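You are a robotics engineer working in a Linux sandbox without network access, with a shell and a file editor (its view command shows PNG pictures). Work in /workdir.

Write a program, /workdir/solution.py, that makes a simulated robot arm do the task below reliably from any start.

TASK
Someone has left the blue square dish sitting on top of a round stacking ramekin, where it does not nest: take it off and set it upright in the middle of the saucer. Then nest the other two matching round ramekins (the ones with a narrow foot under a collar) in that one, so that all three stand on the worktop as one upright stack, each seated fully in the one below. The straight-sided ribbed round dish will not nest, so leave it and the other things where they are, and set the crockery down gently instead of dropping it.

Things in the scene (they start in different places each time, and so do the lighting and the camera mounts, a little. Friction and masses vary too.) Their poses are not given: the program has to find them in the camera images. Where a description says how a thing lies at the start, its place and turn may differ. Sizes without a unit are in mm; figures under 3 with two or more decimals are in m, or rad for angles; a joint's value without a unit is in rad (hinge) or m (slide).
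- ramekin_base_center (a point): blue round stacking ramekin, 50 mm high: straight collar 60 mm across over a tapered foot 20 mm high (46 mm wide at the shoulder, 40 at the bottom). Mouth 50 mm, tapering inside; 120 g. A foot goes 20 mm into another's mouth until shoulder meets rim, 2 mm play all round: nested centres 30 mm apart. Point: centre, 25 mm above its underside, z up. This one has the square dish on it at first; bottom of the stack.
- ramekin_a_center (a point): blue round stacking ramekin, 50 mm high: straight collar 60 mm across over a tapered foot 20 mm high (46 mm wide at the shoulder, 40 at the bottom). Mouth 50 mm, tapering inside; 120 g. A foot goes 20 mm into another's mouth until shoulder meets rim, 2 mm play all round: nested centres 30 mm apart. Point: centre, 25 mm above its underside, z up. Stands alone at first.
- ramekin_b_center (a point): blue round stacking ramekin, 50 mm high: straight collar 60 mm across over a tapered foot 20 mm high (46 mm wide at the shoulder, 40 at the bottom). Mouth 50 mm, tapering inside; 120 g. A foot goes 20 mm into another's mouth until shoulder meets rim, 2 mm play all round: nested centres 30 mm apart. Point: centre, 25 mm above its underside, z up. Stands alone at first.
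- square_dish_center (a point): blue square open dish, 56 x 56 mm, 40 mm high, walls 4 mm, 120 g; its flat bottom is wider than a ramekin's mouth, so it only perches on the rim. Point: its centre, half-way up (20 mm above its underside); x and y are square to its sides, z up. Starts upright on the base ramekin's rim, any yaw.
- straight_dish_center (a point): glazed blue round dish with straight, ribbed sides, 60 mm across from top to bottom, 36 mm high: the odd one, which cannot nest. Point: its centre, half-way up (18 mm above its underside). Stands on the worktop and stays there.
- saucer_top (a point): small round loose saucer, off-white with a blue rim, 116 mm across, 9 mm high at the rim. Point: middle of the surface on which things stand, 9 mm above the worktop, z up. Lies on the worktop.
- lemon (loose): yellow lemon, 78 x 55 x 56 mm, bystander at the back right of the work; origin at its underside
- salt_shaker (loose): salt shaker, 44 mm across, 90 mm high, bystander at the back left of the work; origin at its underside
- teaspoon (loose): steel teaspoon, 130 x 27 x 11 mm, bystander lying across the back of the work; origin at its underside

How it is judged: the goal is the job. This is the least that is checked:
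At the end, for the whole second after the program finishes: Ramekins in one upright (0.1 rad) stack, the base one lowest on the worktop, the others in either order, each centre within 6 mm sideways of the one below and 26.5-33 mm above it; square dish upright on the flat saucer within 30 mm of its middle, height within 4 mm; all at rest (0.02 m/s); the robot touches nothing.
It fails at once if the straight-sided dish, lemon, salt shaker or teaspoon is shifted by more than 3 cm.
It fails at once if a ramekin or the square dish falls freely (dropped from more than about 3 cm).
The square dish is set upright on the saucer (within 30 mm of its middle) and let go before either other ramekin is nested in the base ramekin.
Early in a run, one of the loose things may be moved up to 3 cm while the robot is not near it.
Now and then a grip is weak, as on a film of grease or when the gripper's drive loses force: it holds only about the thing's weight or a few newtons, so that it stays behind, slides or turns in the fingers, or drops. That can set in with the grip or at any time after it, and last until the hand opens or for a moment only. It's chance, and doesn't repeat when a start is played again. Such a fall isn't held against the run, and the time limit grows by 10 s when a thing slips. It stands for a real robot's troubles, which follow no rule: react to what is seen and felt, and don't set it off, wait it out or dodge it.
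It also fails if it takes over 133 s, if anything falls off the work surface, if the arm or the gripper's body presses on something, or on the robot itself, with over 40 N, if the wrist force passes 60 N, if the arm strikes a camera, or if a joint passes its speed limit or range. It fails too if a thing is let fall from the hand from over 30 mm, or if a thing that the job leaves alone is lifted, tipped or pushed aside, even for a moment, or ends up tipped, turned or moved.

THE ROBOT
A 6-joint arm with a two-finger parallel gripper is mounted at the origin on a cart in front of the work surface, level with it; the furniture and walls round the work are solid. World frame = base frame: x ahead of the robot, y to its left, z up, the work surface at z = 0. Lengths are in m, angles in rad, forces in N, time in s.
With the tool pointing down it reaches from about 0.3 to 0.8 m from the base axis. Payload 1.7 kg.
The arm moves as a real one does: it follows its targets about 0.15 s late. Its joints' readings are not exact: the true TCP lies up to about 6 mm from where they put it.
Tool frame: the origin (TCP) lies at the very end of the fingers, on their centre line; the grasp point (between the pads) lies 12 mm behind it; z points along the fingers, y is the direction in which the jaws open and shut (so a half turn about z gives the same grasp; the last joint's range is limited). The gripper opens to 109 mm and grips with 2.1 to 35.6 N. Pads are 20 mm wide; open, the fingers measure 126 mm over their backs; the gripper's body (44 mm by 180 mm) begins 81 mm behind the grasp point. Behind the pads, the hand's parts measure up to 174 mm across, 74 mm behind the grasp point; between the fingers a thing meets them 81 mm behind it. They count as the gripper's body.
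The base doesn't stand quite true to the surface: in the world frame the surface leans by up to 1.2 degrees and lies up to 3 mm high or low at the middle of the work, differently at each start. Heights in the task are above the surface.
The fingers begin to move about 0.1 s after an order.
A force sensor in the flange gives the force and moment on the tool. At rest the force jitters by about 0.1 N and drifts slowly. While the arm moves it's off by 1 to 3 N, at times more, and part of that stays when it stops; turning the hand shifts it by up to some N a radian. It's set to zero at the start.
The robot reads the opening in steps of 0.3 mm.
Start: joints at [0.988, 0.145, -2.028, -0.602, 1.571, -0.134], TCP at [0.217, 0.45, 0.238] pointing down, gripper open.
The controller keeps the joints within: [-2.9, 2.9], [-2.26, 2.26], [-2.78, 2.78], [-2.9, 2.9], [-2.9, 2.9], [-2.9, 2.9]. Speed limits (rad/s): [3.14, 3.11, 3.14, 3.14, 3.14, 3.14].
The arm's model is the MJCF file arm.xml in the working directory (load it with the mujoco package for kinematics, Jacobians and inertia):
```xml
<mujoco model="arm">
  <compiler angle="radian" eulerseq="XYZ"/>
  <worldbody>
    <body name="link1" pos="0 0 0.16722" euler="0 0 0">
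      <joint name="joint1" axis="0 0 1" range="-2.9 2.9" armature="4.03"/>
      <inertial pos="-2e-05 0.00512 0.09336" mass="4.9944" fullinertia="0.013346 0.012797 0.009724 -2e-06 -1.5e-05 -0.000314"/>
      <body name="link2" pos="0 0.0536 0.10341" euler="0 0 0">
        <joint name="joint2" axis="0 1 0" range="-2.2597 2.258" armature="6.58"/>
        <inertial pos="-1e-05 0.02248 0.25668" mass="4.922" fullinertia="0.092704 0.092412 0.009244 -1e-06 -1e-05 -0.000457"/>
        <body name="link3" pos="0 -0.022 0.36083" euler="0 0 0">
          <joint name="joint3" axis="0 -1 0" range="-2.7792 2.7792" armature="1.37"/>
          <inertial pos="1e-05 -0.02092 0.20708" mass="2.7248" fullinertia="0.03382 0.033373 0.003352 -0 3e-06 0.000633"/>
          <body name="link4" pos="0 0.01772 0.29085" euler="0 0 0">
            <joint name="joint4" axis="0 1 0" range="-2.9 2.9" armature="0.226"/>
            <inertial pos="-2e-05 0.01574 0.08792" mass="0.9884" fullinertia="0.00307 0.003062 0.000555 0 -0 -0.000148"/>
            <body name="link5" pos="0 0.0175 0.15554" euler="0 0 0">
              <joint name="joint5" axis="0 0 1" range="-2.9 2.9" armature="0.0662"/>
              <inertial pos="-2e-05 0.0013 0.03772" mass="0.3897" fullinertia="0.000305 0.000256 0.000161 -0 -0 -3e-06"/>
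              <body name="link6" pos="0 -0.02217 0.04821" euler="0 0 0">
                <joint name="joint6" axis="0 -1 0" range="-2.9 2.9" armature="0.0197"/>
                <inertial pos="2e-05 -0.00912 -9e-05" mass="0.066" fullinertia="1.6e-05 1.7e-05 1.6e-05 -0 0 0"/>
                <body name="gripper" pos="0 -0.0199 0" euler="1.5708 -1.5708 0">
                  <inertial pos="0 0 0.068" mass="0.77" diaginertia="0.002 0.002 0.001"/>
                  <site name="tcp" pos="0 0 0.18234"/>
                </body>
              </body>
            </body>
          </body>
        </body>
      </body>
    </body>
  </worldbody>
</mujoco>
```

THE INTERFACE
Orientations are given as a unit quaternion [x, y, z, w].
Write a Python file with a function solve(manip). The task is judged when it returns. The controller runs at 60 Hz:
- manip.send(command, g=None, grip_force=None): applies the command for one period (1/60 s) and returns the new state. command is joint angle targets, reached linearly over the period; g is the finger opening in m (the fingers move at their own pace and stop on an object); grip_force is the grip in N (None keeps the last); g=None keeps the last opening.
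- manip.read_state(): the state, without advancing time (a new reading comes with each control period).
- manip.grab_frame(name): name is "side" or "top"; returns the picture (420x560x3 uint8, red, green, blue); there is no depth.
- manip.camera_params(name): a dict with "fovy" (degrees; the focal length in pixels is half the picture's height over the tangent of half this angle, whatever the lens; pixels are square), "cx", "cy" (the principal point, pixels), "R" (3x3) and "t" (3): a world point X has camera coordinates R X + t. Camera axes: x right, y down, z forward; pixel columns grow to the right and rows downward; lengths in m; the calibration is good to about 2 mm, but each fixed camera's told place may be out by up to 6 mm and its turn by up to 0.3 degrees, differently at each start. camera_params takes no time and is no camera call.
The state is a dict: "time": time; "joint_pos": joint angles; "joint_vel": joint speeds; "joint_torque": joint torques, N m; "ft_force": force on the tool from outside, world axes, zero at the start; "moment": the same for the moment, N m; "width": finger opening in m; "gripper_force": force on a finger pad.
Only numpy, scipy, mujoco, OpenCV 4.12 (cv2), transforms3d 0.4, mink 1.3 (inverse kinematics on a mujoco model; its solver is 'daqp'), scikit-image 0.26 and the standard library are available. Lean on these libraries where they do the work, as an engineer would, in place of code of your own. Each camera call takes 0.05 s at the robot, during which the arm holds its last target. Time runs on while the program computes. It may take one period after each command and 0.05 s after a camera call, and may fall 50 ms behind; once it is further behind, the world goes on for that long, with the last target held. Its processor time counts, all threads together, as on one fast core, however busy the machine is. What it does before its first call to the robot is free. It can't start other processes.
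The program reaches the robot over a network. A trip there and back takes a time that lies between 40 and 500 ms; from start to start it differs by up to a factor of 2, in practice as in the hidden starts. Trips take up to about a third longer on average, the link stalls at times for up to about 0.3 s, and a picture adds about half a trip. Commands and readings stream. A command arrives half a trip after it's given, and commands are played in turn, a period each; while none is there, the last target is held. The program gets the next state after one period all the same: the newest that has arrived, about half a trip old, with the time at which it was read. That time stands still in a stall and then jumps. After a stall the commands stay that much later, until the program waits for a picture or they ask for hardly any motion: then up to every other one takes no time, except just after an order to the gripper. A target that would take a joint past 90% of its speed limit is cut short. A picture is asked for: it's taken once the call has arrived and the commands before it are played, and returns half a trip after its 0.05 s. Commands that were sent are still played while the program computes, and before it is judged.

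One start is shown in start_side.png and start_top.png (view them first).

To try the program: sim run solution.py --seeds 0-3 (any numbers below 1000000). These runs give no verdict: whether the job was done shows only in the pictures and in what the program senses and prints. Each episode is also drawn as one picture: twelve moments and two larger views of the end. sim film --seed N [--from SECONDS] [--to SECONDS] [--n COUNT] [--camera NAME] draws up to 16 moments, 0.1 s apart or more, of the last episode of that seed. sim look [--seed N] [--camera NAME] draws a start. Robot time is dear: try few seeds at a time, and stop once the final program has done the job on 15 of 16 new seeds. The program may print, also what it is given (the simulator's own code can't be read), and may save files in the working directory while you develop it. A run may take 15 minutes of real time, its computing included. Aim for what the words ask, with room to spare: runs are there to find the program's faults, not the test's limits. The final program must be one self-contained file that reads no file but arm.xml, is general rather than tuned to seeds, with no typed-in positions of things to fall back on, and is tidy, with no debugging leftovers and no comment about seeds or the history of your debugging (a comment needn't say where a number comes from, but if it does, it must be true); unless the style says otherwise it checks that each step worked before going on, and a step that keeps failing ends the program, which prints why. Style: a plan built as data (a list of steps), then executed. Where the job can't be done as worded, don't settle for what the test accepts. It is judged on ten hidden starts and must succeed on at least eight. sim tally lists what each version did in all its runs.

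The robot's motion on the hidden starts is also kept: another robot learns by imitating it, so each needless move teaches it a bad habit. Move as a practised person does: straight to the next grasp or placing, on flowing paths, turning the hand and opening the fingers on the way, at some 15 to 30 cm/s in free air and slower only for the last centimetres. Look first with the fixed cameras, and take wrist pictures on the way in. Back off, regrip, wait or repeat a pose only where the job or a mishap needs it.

View /workdir/start_side.png

View /workdir/start_top.png

```bash
cd /workdir; ls -la; sim --help; nproc; python -V
```

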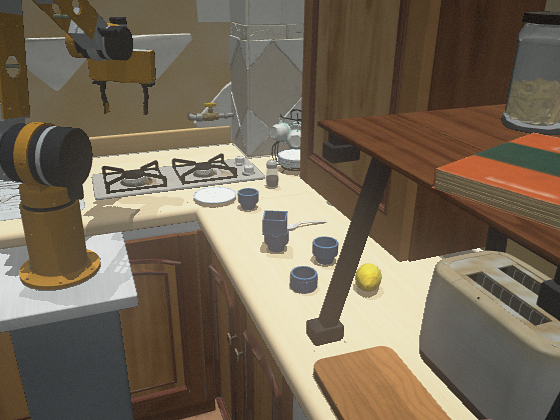

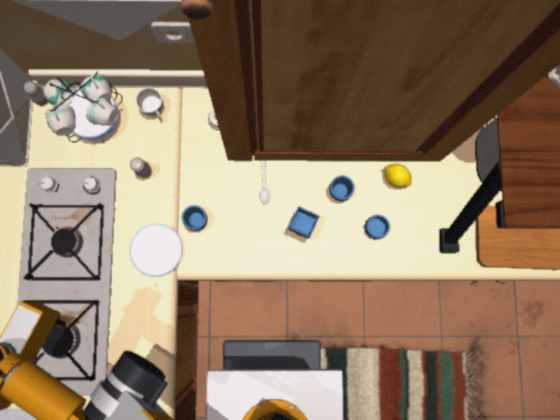

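```text
total 760
drwxr-xr-x  3 agent agent   4096 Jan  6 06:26 .
drwxr-xr-x 23 root  root    4096 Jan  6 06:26 ..
-rw-r--r--  1 agent agent   2083 Jan  1  1970 arm.xml
drwxr-xr-x  2 agent agent   4096 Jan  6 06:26 pics
-rw-r--r--  1 agent agent 395286 Jan  1  1970 start_side.png
-rw-r--r--  1 agent agent 360708 Jan  1  1970 start_top.png
usage: sim [-h] {run,look,film,tally} ...

positional arguments:
  {run,look,film,tally}

options:
  -h, --help            show this help message and exit
4
Python 3.13.15
```

```bash
cd /workdir; ls pics; for c in run look film tally; do sim $c --help; done; for s in 1 2 3 4 5 6; do sim look --seed $s; done; ls pics
```

```text
usage: sim run [-h] [--seeds SEEDS] [--film] program

positional arguments:
  program

options:
  -h, --help     show this help message and exit
  --seeds SEEDS
  --film
usage: sim look [-h] [--seed SEED] [--camera CAMERA]

options:
  -h, --help       show this help message and exit
  --seed SEED
  --camera CAMERA
usage: sim film [-h] [--seed SEED] [--from START] [--to STOP] [--n N]
                [--camera CAMERA]

options:
  -h, --help       show this help message and exit
  --seed SEED
  --from START
  --to STOP
  --n N
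  --camera CAMERA
usage: sim tally [-h] [program]

positional arguments:
  program

options:
  -h, --help  show this help message and exit
picture: /workdir/pics/look_1.png
picture: /workdir/pics/look_2.png
picture: /workdir/pics/look_3.png
picture: /workdir/pics/look_4.png
picture: /workdir/pics/look_5.png
picture: /workdir/pics/look_6.png
look_1.png
look_2.png
look_3.png
look_4.png
look_5.png
look_6.png
```

```bash
cd /workdir; python -c "
import cv2,numpy as np
im=[cv2.imread(f'pics/look_{i}.png') for i in range(1,7)]
print(im[0].shape)
cv2.imwrite('m1.png',np.vstack(im[:3]));cv2.imwrite('m2.png',np.vstack(im[3:]))
"
```

View /workdir/m1.png

View /workdir/m2.png

```text
(420, 560, 3)
```

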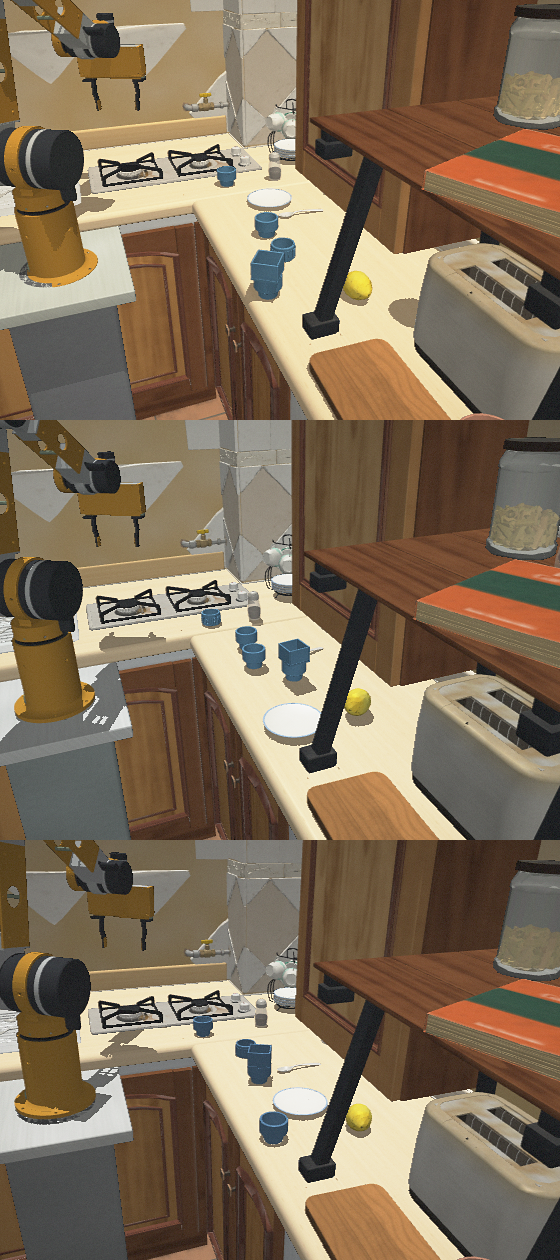

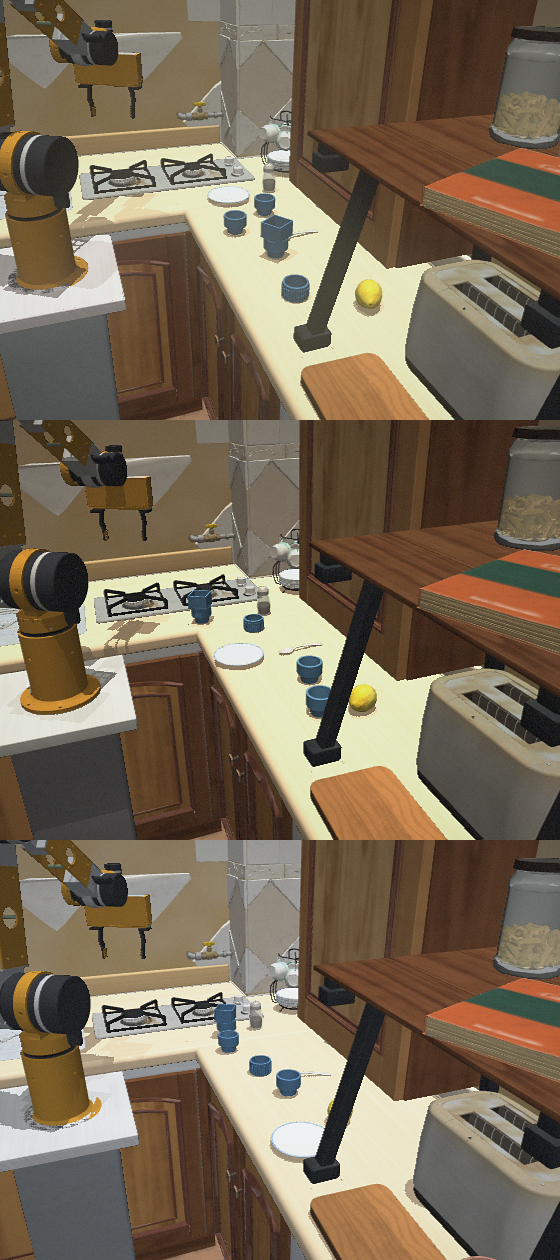

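```bash
cd /workdir; mkdir -p data; cat > cap.py <<'E'
import numpy as np, pickle, time, os
def solve(manip):
    s=manip.read_state(); print(s)
    d={'par':{c:manip.camera_params(c) for c in('side','top')},'im':{'side':[],'top':[]}}
    for c in ('top','side','top','side'):
        d['im'][c].append(manip.grab_frame(c)); print(c,manip.read_state()['time'])
    print(d['par'])
    ts=[]
    for i in range(10): ts.append(manip.send(s['joint_pos'])['time'])
    print(np.round(ts,3))
    pickle.dump(d,open('/workdir/data/c_%d.pkl'%time.time_ns(),'wb'))
E
sim run cap.py --seeds 0-1; ls data pics
```

```text
seed 0: ran (4.1 s)
  peaks (forces smoothed over 0.04 s; joint_speed as a share of its limit): {'wrist_N': 0.07, 'joint_speed': 0.0}
  printed:
    {'time': 0.0, 'joint_pos': array([ 0.98799999,  0.14560753, -2.02910618, -0.60192877,  1.57080096,
           -0.13400523]), 'joint_vel': array([ 0.0004339 , -0.00033567, -0.00098727, -0.0005945 , -0.0016404 ,
           -0.00026457]), 'joint_torque': array([-6.24320270e-02, -2.46180087e+01,  1.28498247e+01, -3.16751947e+00,
           -3.02260904e-03,  3.41634981e-03]), 'ft_force': array([0., 0., 0.]), 'moment': array([-7.07645476e-05, -9.95679792e-04,  6.02297061e-04]), 'gripper_force': 0.0, 'width': 0.10879000000000001}
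    top 0.4167
    side 1.0083
    top 1.6167
    side 2.2583
    {'side': {'fovy': 43.842012889797694, 'cx': 270.6282689705263, 'cy': 209.4960656509191, 'R': array([[ 0.92998364, -0.36665622, -0.02633727],
           [-0.16816842, -0.36064185, -0.91741857],
           [ 0.32687891,  0.85761336, -0.39705102]]), 't': array([-0.47986258,  0.1519336 ,  1.18082586])}, 'top': {'fovy': 40.812495895156246, 'cx': 276.33609067098666, 'cy': 208.3136596431379, 'R': array([[ 0.00261098, -0.99995699, -0.00889939],
           [-0.98710913, -0.00115307, -0.16004451],
           [ 0.16002736,  0.00920255, -0.98706968]]), 't': array([0.01509847, 0.53651909, 1.31341931])}}
    [2.275 2.283 2.283 2.3   2.317 2.333 2.375 2.392 2.408 2.425]
seed 1: ran (3.05 s)
  peaks (forces smoothed over 0.04 s; joint_speed as a share of its limit): {'wrist_N': 0.01, 'joint_speed': 0.0}
  printed:
    {'time': 0.0, 'joint_pos': array([ 0.98800901,  0.14559732, -2.02913041, -0.60192958,  1.57080604,
           -0.1339988 ]), 'joint_vel': array([-0.00024477,  0.00016923, -0.00091091,  0.0001715 ,  0.0013228 ,
            0.00075702]), 'joint_torque': array([-2.85874782e-01, -1.71667085e+01,  1.30109913e+01, -3.18102867e+00,
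            1.25552813e-03,  7.88462552e-03]), 'ft_force': array([0., 0., 0.]), 'moment': array([0.0115405 , 0.00769322, 0.00434859]), 'gripper_force': 0.0, 'width': 0.10879000000000001}
    top 0.2583
    side 0.6417
    top 0.9917
    side 1.3667
    {'side': {'fovy': 43.842012889797694, 'cx': 270.6282689705263, 'cy': 209.4960656509191, 'R': array([[ 0.93482976, -0.35419864, -0.02523169],
           [-0.17832304, -0.40682192, -0.89593349],
           [ 0.30707362,  0.84204468, -0.44347102]]), 't': array([-0.48743826,  0.1342925 ,  1.19167277])}, 'top': {'fovy': 40.812495895156246, 'cx': 276.33609067098666, 'cy': 208.3136596431379, 'R': array([[-0.01906345, -0.9998035 ,  0.00543559],
           [-0.99261159,  0.01827418, -0.11995115],
           [ 0.11982825, -0.00768211, -0.99276492]]), 't': array([0.00885182, 0.50407869, 1.32730011])}}
    [1.392 1.408 1.425 1.442 1.458 1.475 1.492 1.5   1.517 1.542]
seed 0 drawn, picture: /workdir/pics/film_2_0.png
seed 1 drawn, picture: /workdir/pics/film_2_1.png
2 run
data:
c_1799216910663702934.pkl
c_1799216915148330366.pkl

pics:
film_2_0.png
film_2_1.png
look_1.png
look_2.png
look_3.png
look_4.png
look_5.png
look_6.png
```

```bash
cd /workdir; cat > cap.py <<'E'
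import numpy as np, pickle, time, os
def solve(manip):
    d={'par':{c:manip.camera_params(c) for c in('side','top')},'im':{'side':[],'top':[]}}
    for c in ('top','side'):
        d['im'][c].append(manip.grab_frame(c))
    print(manip.read_state()['time'])
    pickle.dump(d,open('/workdir/data/c_%d.pkl'%time.time_ns(),'wb'))
E
for s in $(seq 2 15); do sim run cap.py --seeds $s | grep -A1 printed | tail -1; done; python -c "
import cv2,numpy as np,pickle,glob
D=[pickle.load(open(f,'rb')) for f in sorted(glob.glob('data/c_*'))]
t=[cv2.resize(d['im']['top'][0][130:310,90:480,::-1],None,fx=1.3,fy=1.3,interpolation=cv2.INTER_CUBIC) for d in D]
cv2.imwrite('m1.png',np.vstack([np.hstack(t[i:i+3]) for i in range(0,15,3)]))
d=D[0]
cv2.imwrite('m2.png',np.vstack([cv2.resize(d['im']['top'][0][150:290,120:420,::-1],None,fx=5,fy=5,interpolation=cv2.INTER_NEAREST),cv2.resize(d['im']['side'][0][160:310,140:440,::-1],None,fx=5,fy=5,interpolation=cv2.INTER_NEAREST)]))
for d in D: print([(-d['par'][c]['R'].T@d['par'][c]['t']).round(3) for c in d['par']])
"
```

View /workdir/m1.png

View /workdir/m2.png

View /workdir/pics/film_2_0.png

```text
    1.0833
    0.6917
    0.925
    0.7
    0.95
    0.8
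    0.9417
    0.7917
    0.7
    0.8167
    1.05
    0.975
    0.9833
    1.0417
[array([ 0.114, -1.121,  0.636]), array([0.341, 0.01 , 1.378])]
[array([ 0.086, -1.134,  0.596]), array([0.319, 0.004, 1.382])]
[array([ 0.106, -1.136,  0.606]), array([ 0.3  , -0.019,  1.402])]
[array([ 0.073, -1.133,  0.603]), array([ 0.292, -0.008,  1.392])]
[array([ 0.1  , -1.119,  0.641]), array([0.337, 0.011, 1.377])]
[array([ 0.114, -1.143,  0.594]), array([ 0.296, -0.017,  1.401])]
[array([ 0.097, -1.134,  0.634]), array([ 0.323, -0.017,  1.408])]
[array([ 0.082, -1.156,  0.578]), array([ 0.307, -0.005,  1.371])]
[array([ 0.118, -1.118,  0.627]), array([0.304, 0.015, 1.395])]
[array([ 0.113, -1.142,  0.625]), array([0.312, 0.012, 1.401])]
[array([ 0.108, -1.111,  0.604]), array([ 0.327, -0.008,  1.41 ])]
[array([ 0.086, -1.126,  0.612]), array([0.286, 0.014, 1.368])]
[array([ 0.1  , -1.133,  0.632]), array([0.281, 0.012, 1.403])]
[array([ 0.12 , -1.148,  0.608]), array([ 0.335, -0.015,  1.384])]
[array([ 0.113, -1.108,  0.614]), array([0.282, 0.013, 1.371])]
[array([ 0.116, -1.153,  0.601]), array([ 0.294, -0.03 ,  1.369])]
```

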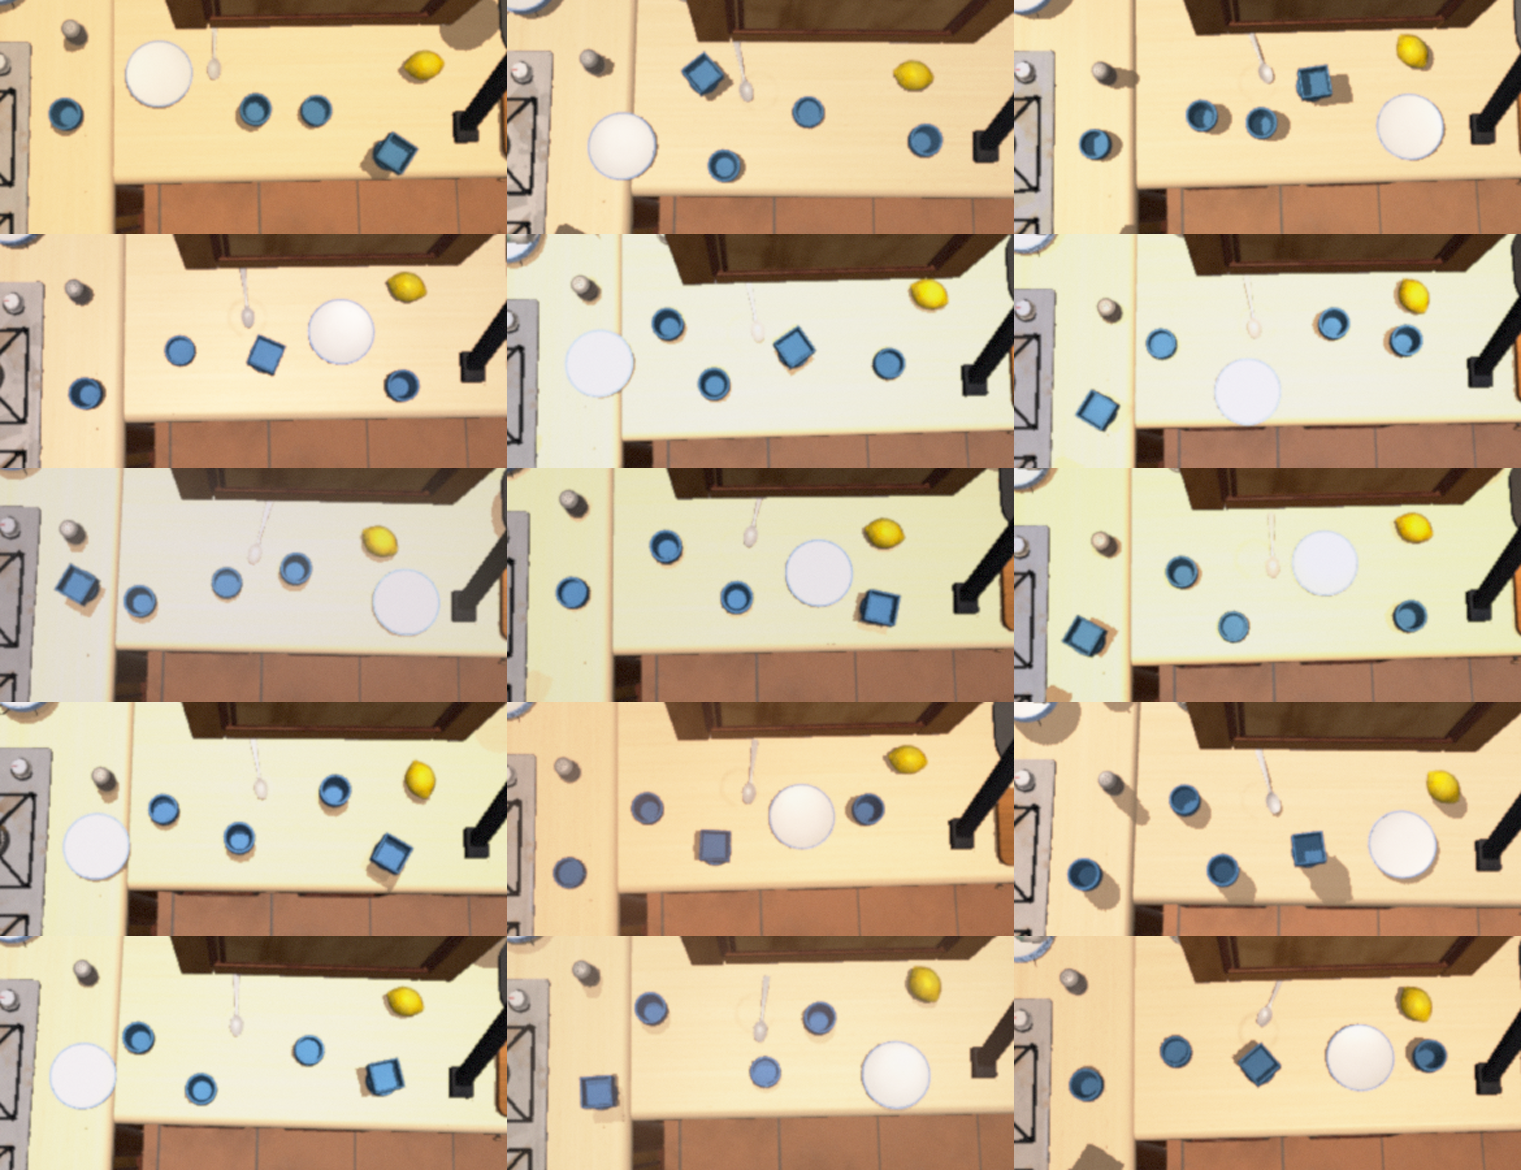

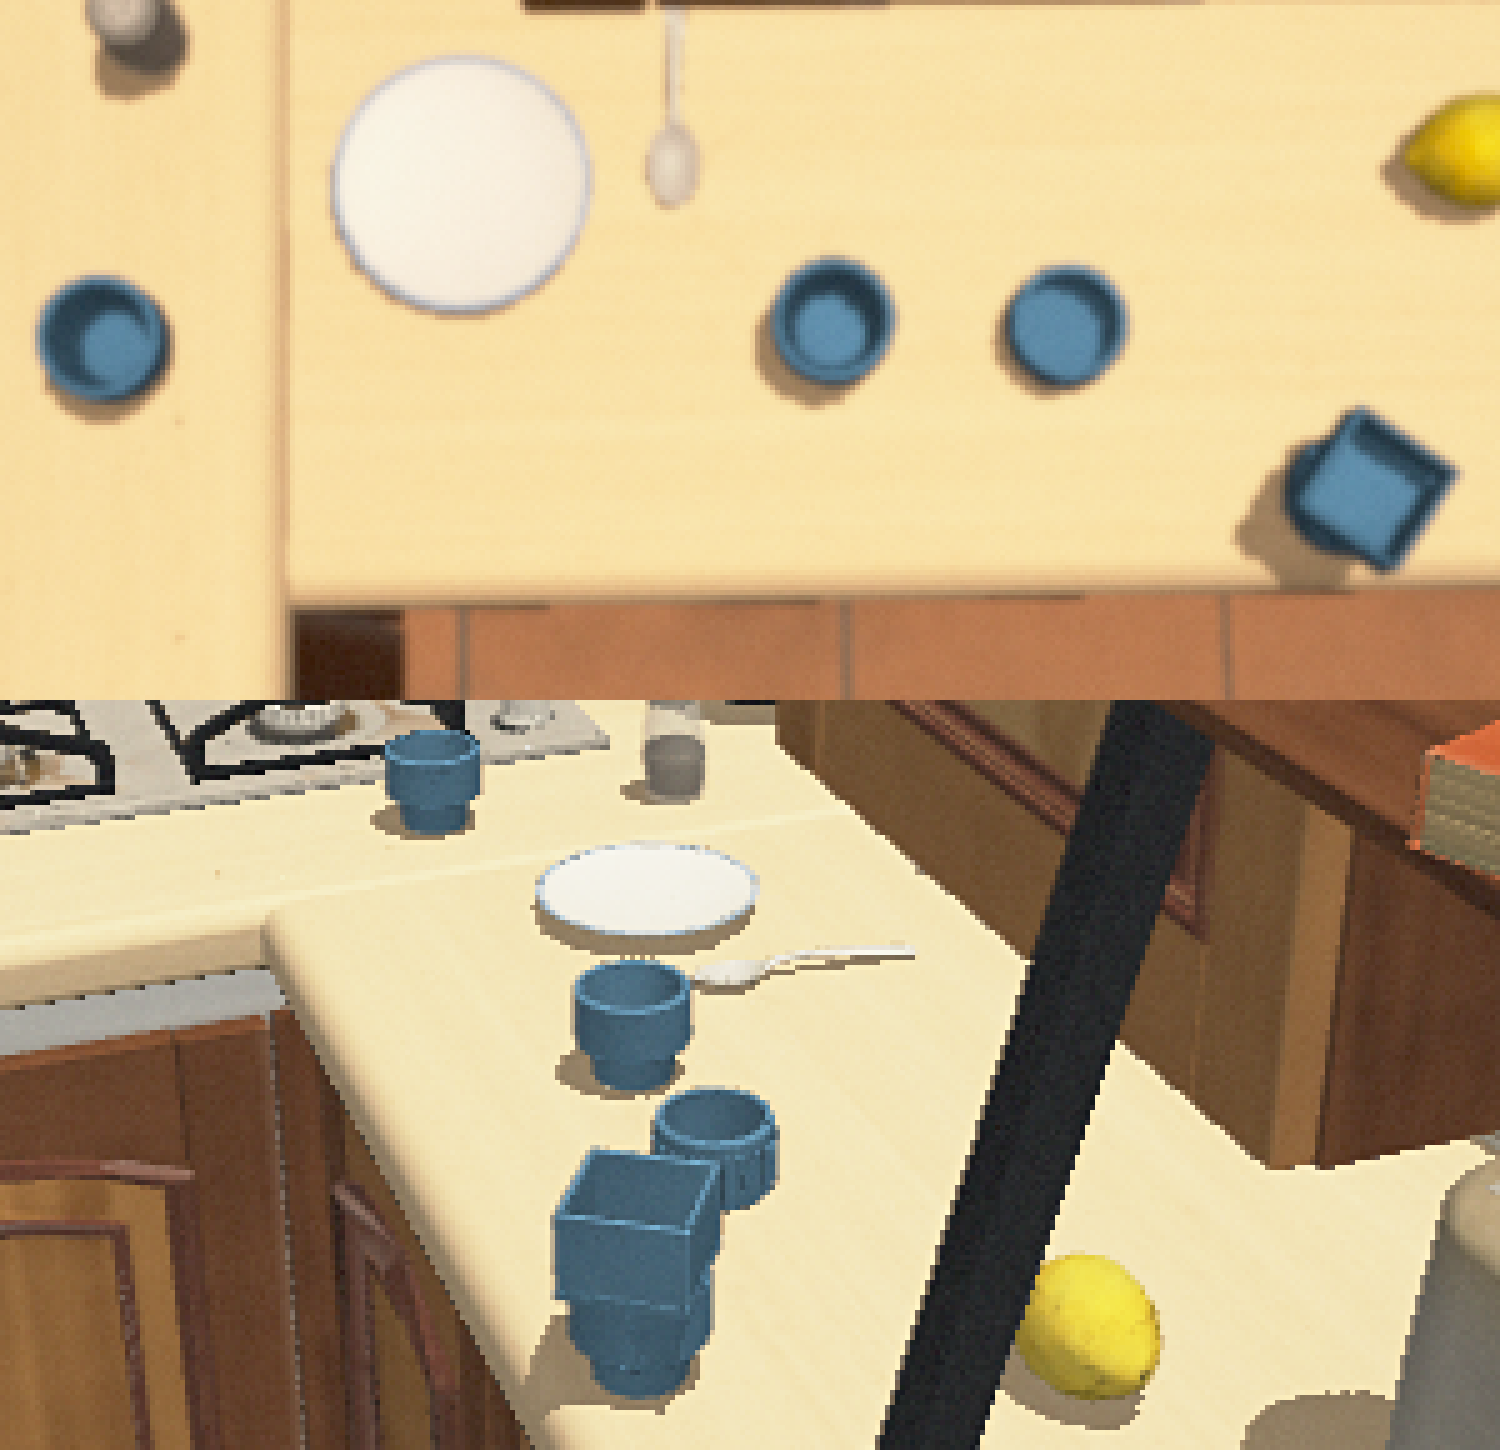

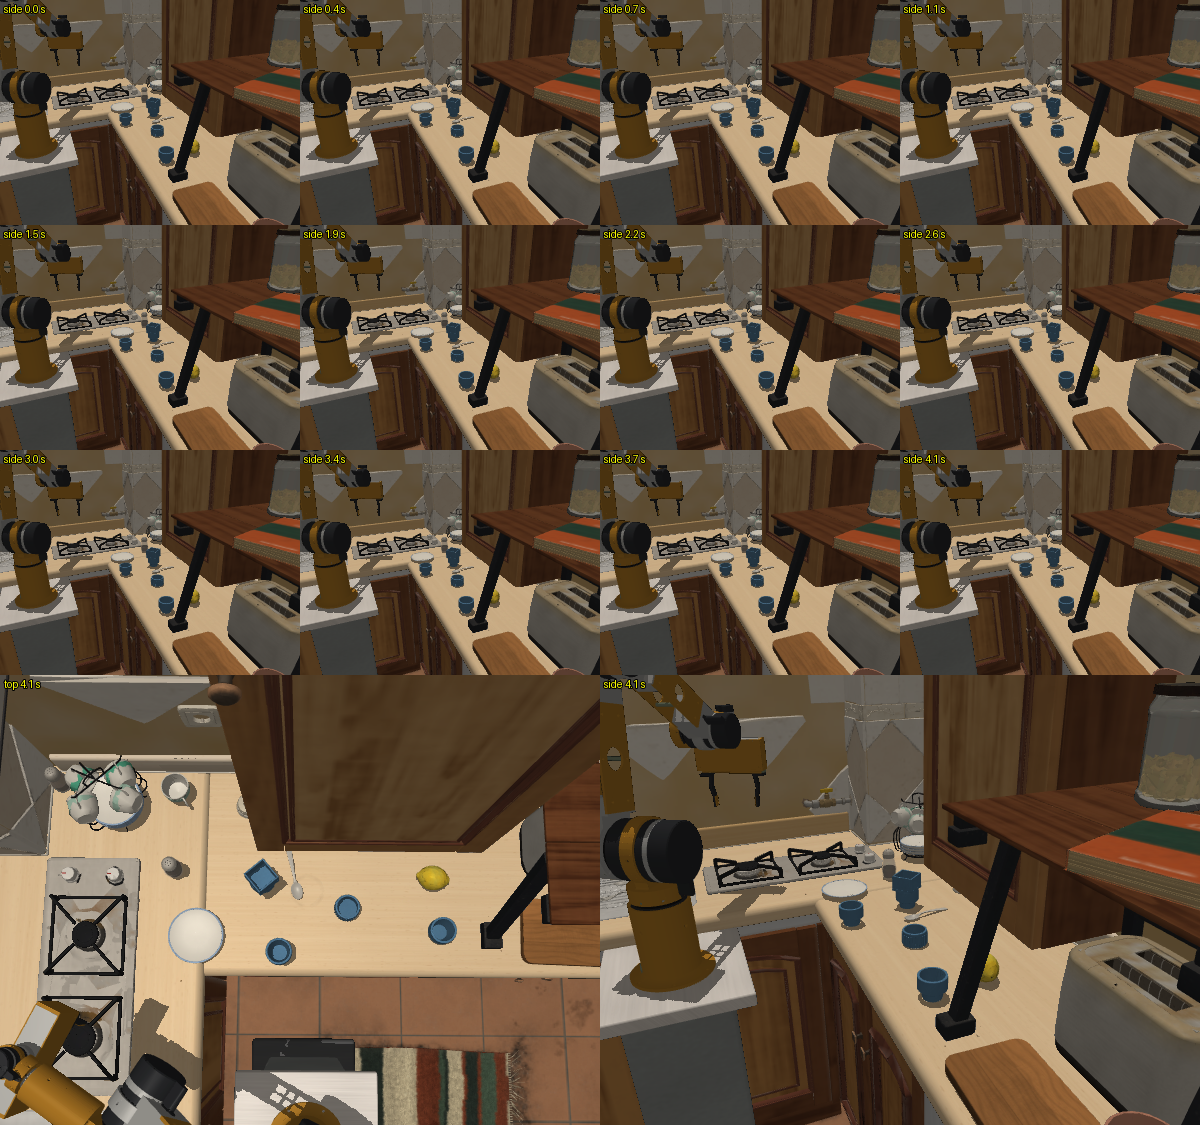

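```bash
cd /workdir; python -c "
import cv2,numpy as np,pickle,glob
D=[pickle.load(open(f,'rb')) for f in sorted(glob.glob('data/c_*'))]
d=D[0]
for c in('top','side'):
  im=cv2.resize(d['im'][c][0][...,::-1],None,fx=3,fy=3,interpolation=cv2.INTER_CUBIC)
  cv2.imwrite(f'm_{c}.png',im)
# straightness of the worktop front edge
for d in D[:4]:
  g=d['im']['top'][0].astype(float)[...,1]; P=[]
  for u in range(215,555,3):
    col=g[255:300,u]; k=np.where(col>175)[0]
    if len(k)==0: continue
    gr=-np.diff(col); k=gr.argmax(); w=gr[max(k-2,0):k+3].clip(0); P.append((u,255+(w*np.arange(max(k-2,0),max(k-2,0)+len(w))).sum()/w.sum()))
  P=np.array(P)
  for it in range(5):
    p=np.polyfit(P[:,0]-276,P[:,1],2); r=P[:,1]-np.polyval(p,P[:,0]-276); P=P[abs(r)<max(.3,2*r.std())]
  print(p,r.std(),len(P))
"
```

View /workdir/m_top.png

View /workdir/m_side.png

```text
[ 7.57897583e-06 -2.01533548e-02  2.67774423e+02] 0.20905263355892748 91
[5.82662552e-06 5.35222101e-03 2.79241905e+02] 0.11517440654879181 101
[-7.47252182e-07 -3.05183593e-02  2.71099765e+02] 0.22114752808216803 98
[ 1.55004315e-06 -1.42297113e-02  2.71637464e+02] 0.13076784770090347 105
```

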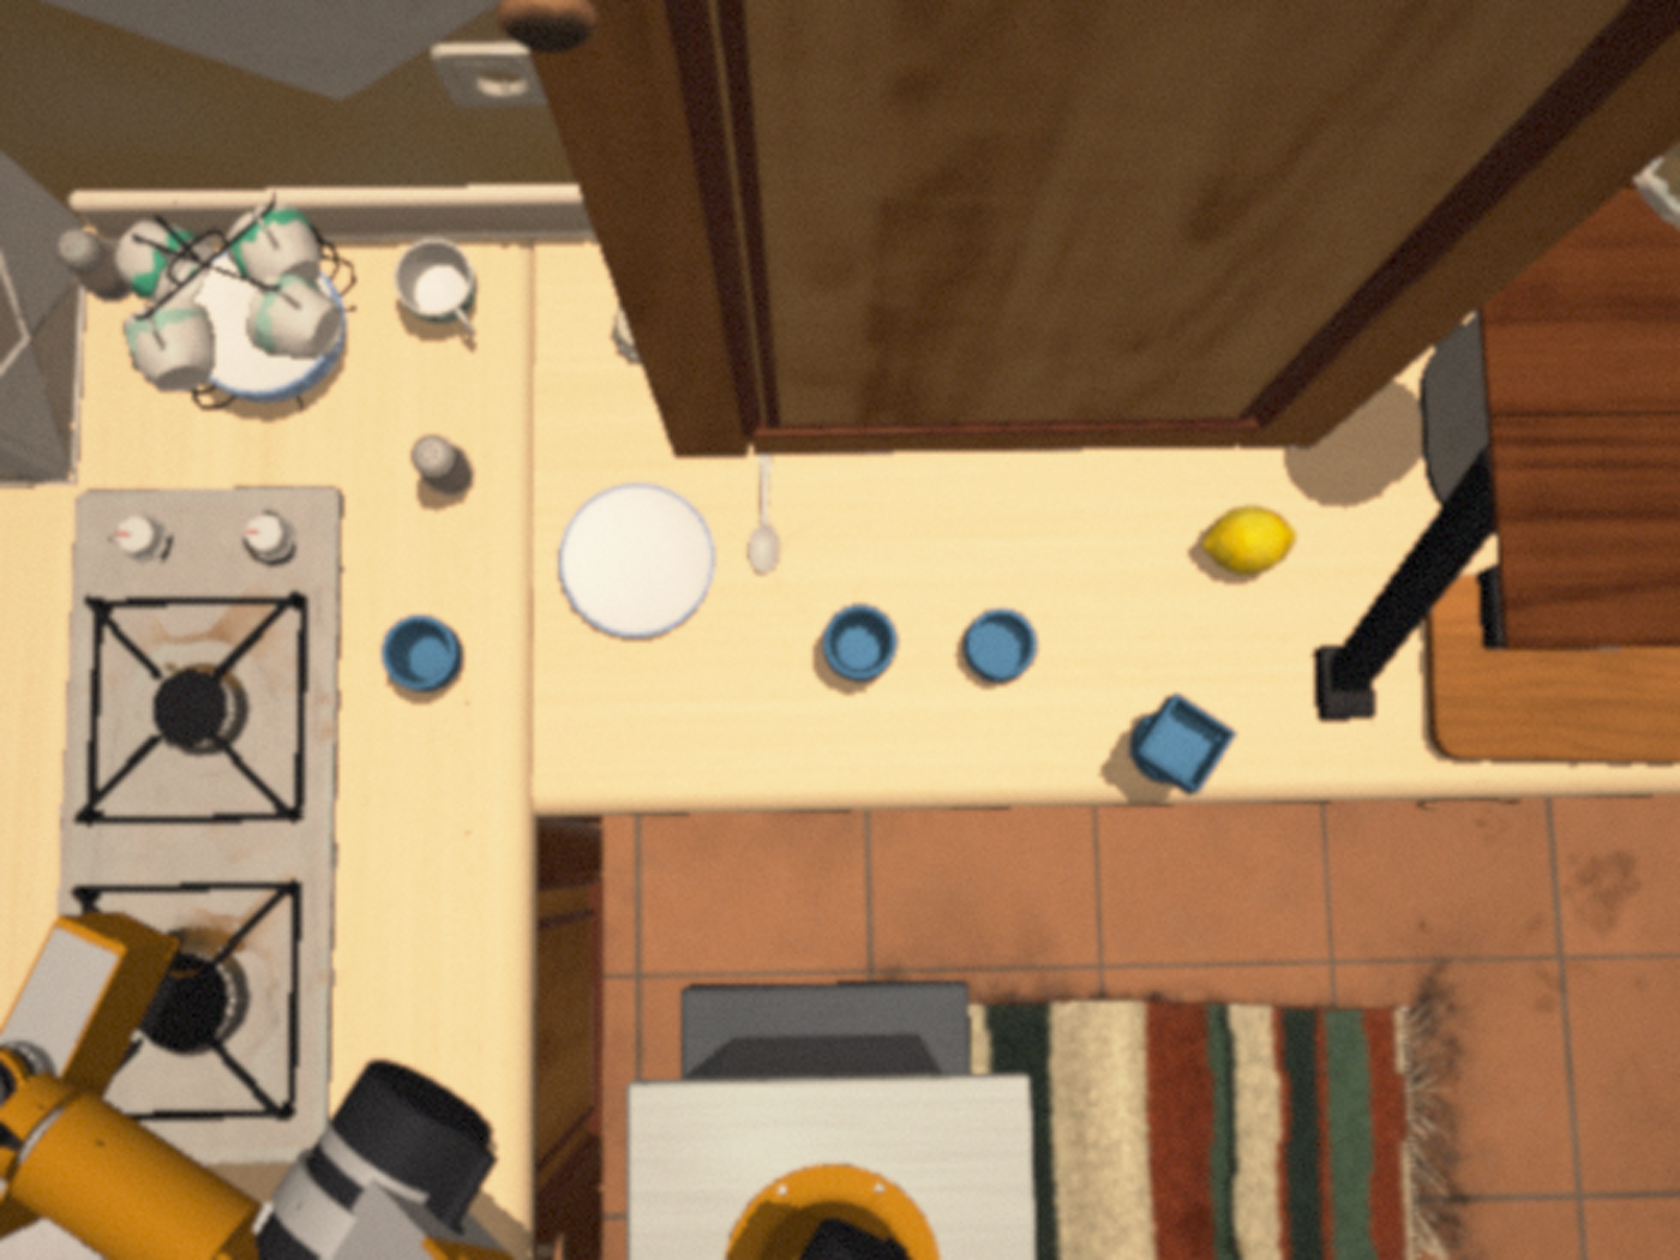

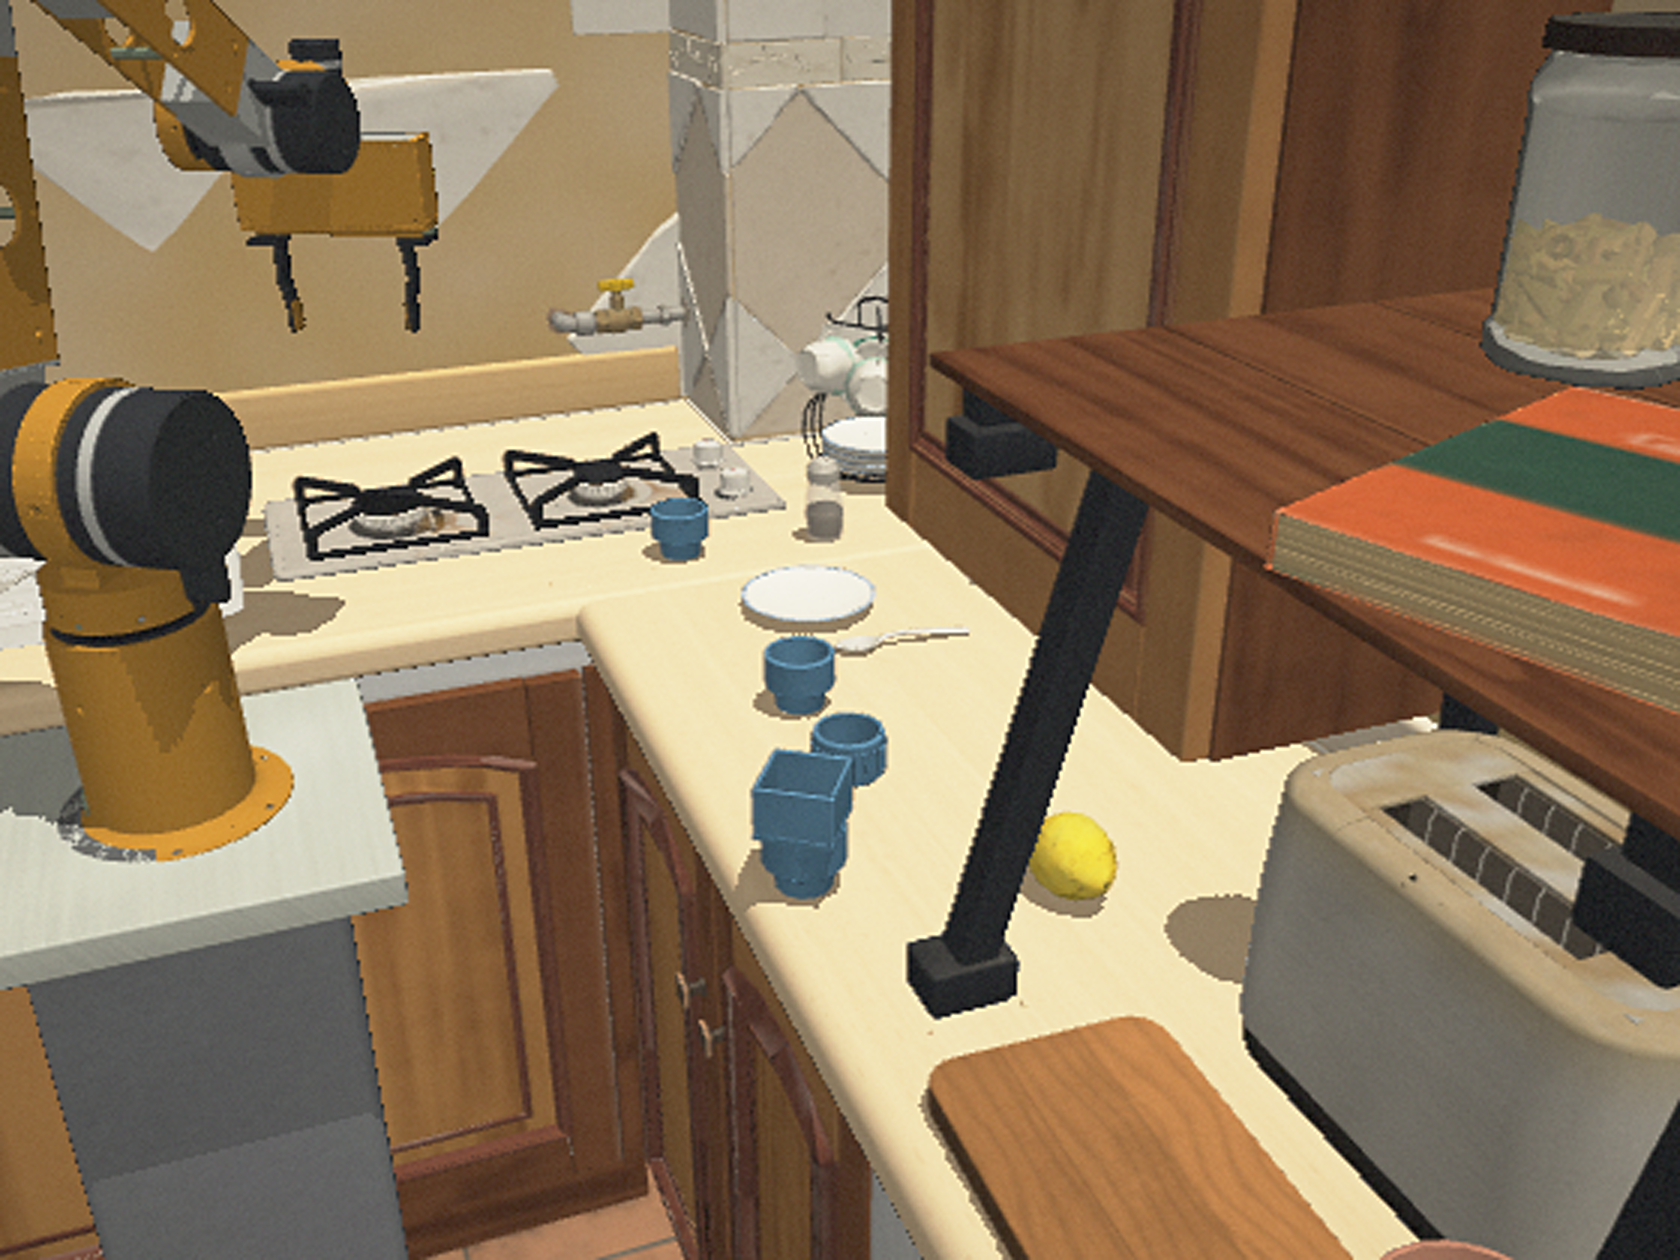

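```bash
cd /workdir; cat > dev.py <<'E'
import cv2,numpy as np,pickle,glob
D=[pickle.load(open(f,'rb')) for f in sorted(glob.glob('data/c_*'))]
def ray(p,u,v):
    f=210/np.tan(np.radians(p['fovy'])/2); d=p['R'].T@np.array([(u-p['cx'])/f,(v-p['cy'])/f,1]); return -p['R'].T@p['t'],d/np.linalg.norm(d)
def tri(par,t,s):
    A=0;b=0
    for c,uv in(('top',t),('side',s)):
        o,d=ray(par[c],*uv); M=np.eye(3)-np.outer(d,d);A=A+M;b=b+M@o
    X=np.linalg.solve(A,b); return X.round(3),np.linalg.norm(M@(X-o)).round(4)
def at(p,uv,z):
    o,d=ray(p,*uv); return (o+d*(z-o[2])/d[2]).round(3)
E
python -c "
from dev import *
par=D[0]['par']; T=lambda a,b: print(tri(par,np.array(a)/3-.33,np.array(b)/3-.33))
T((675,455),(887,507));T((1310,446),(1185,760));T((1503,647),(932,355));T((1320,718),(908,945));T((1345,680),(975,950));T((433,455),(822,463))
for uv in [(340,490),(330,1100),(535,810),(1400,800),(763,570)]: print(at(par['top'],np.array(uv)/3,0))
print(at(par['top'],np.array((1470,490))/3,.3), at(par['side'],np.array((1115,500))/3,.3))
import mujoco
m=mujoco.MjModel.from_xml_path('arm.xml');d=mujoco.MjData(m);d.qpos[:]=[0.988, 0.145, -2.028, -0.602, 1.571, -0.134];mujoco.mj_kinematics(m,d);print(d.xpos.round(3),d.site_xpos,d.site_xmat.reshape(3,3).round(3))
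"
```

```text
(array([0.636, 0.116, 0.096]), np.float64(0.0047))
(array([ 0.635, -0.377,  0.097]), np.float64(0.0065))
(array([ 0.445, -0.392,  0.399]), np.float64(0.0052))
(array([ 0.43 , -0.395,  0.022]), np.float64(0.0063))
(array([ 0.462, -0.417,  0.023]), np.float64(0.009))
(array([0.645, 0.307, 0.073]), np.float64(0.005))
[0.628 0.401 0.   ]
[0.136 0.401 0.   ]
[0.362 0.24  0.   ]
[ 0.356 -0.461  0.   ]
[0.554 0.053 0.   ]
[ 0.552 -0.416  0.3  ] [ 0.565 -0.397  0.3  ]
[[ 0.     0.     0.   ]
 [ 0.     0.     0.167]
 [-0.045  0.029  0.271]
 [ 0.002  0.061  0.628]
 [ 0.119  0.271  0.463]
 [ 0.19   0.41   0.463]
 [ 0.217  0.451  0.441]
 [ 0.217  0.451  0.421]] [[0.21689054 0.45053012 0.23846707]] [[ 0.434  0.901 -0.   ]
 [ 0.901 -0.434 -0.   ]
 [-0.    -0.    -1.   ]]
```

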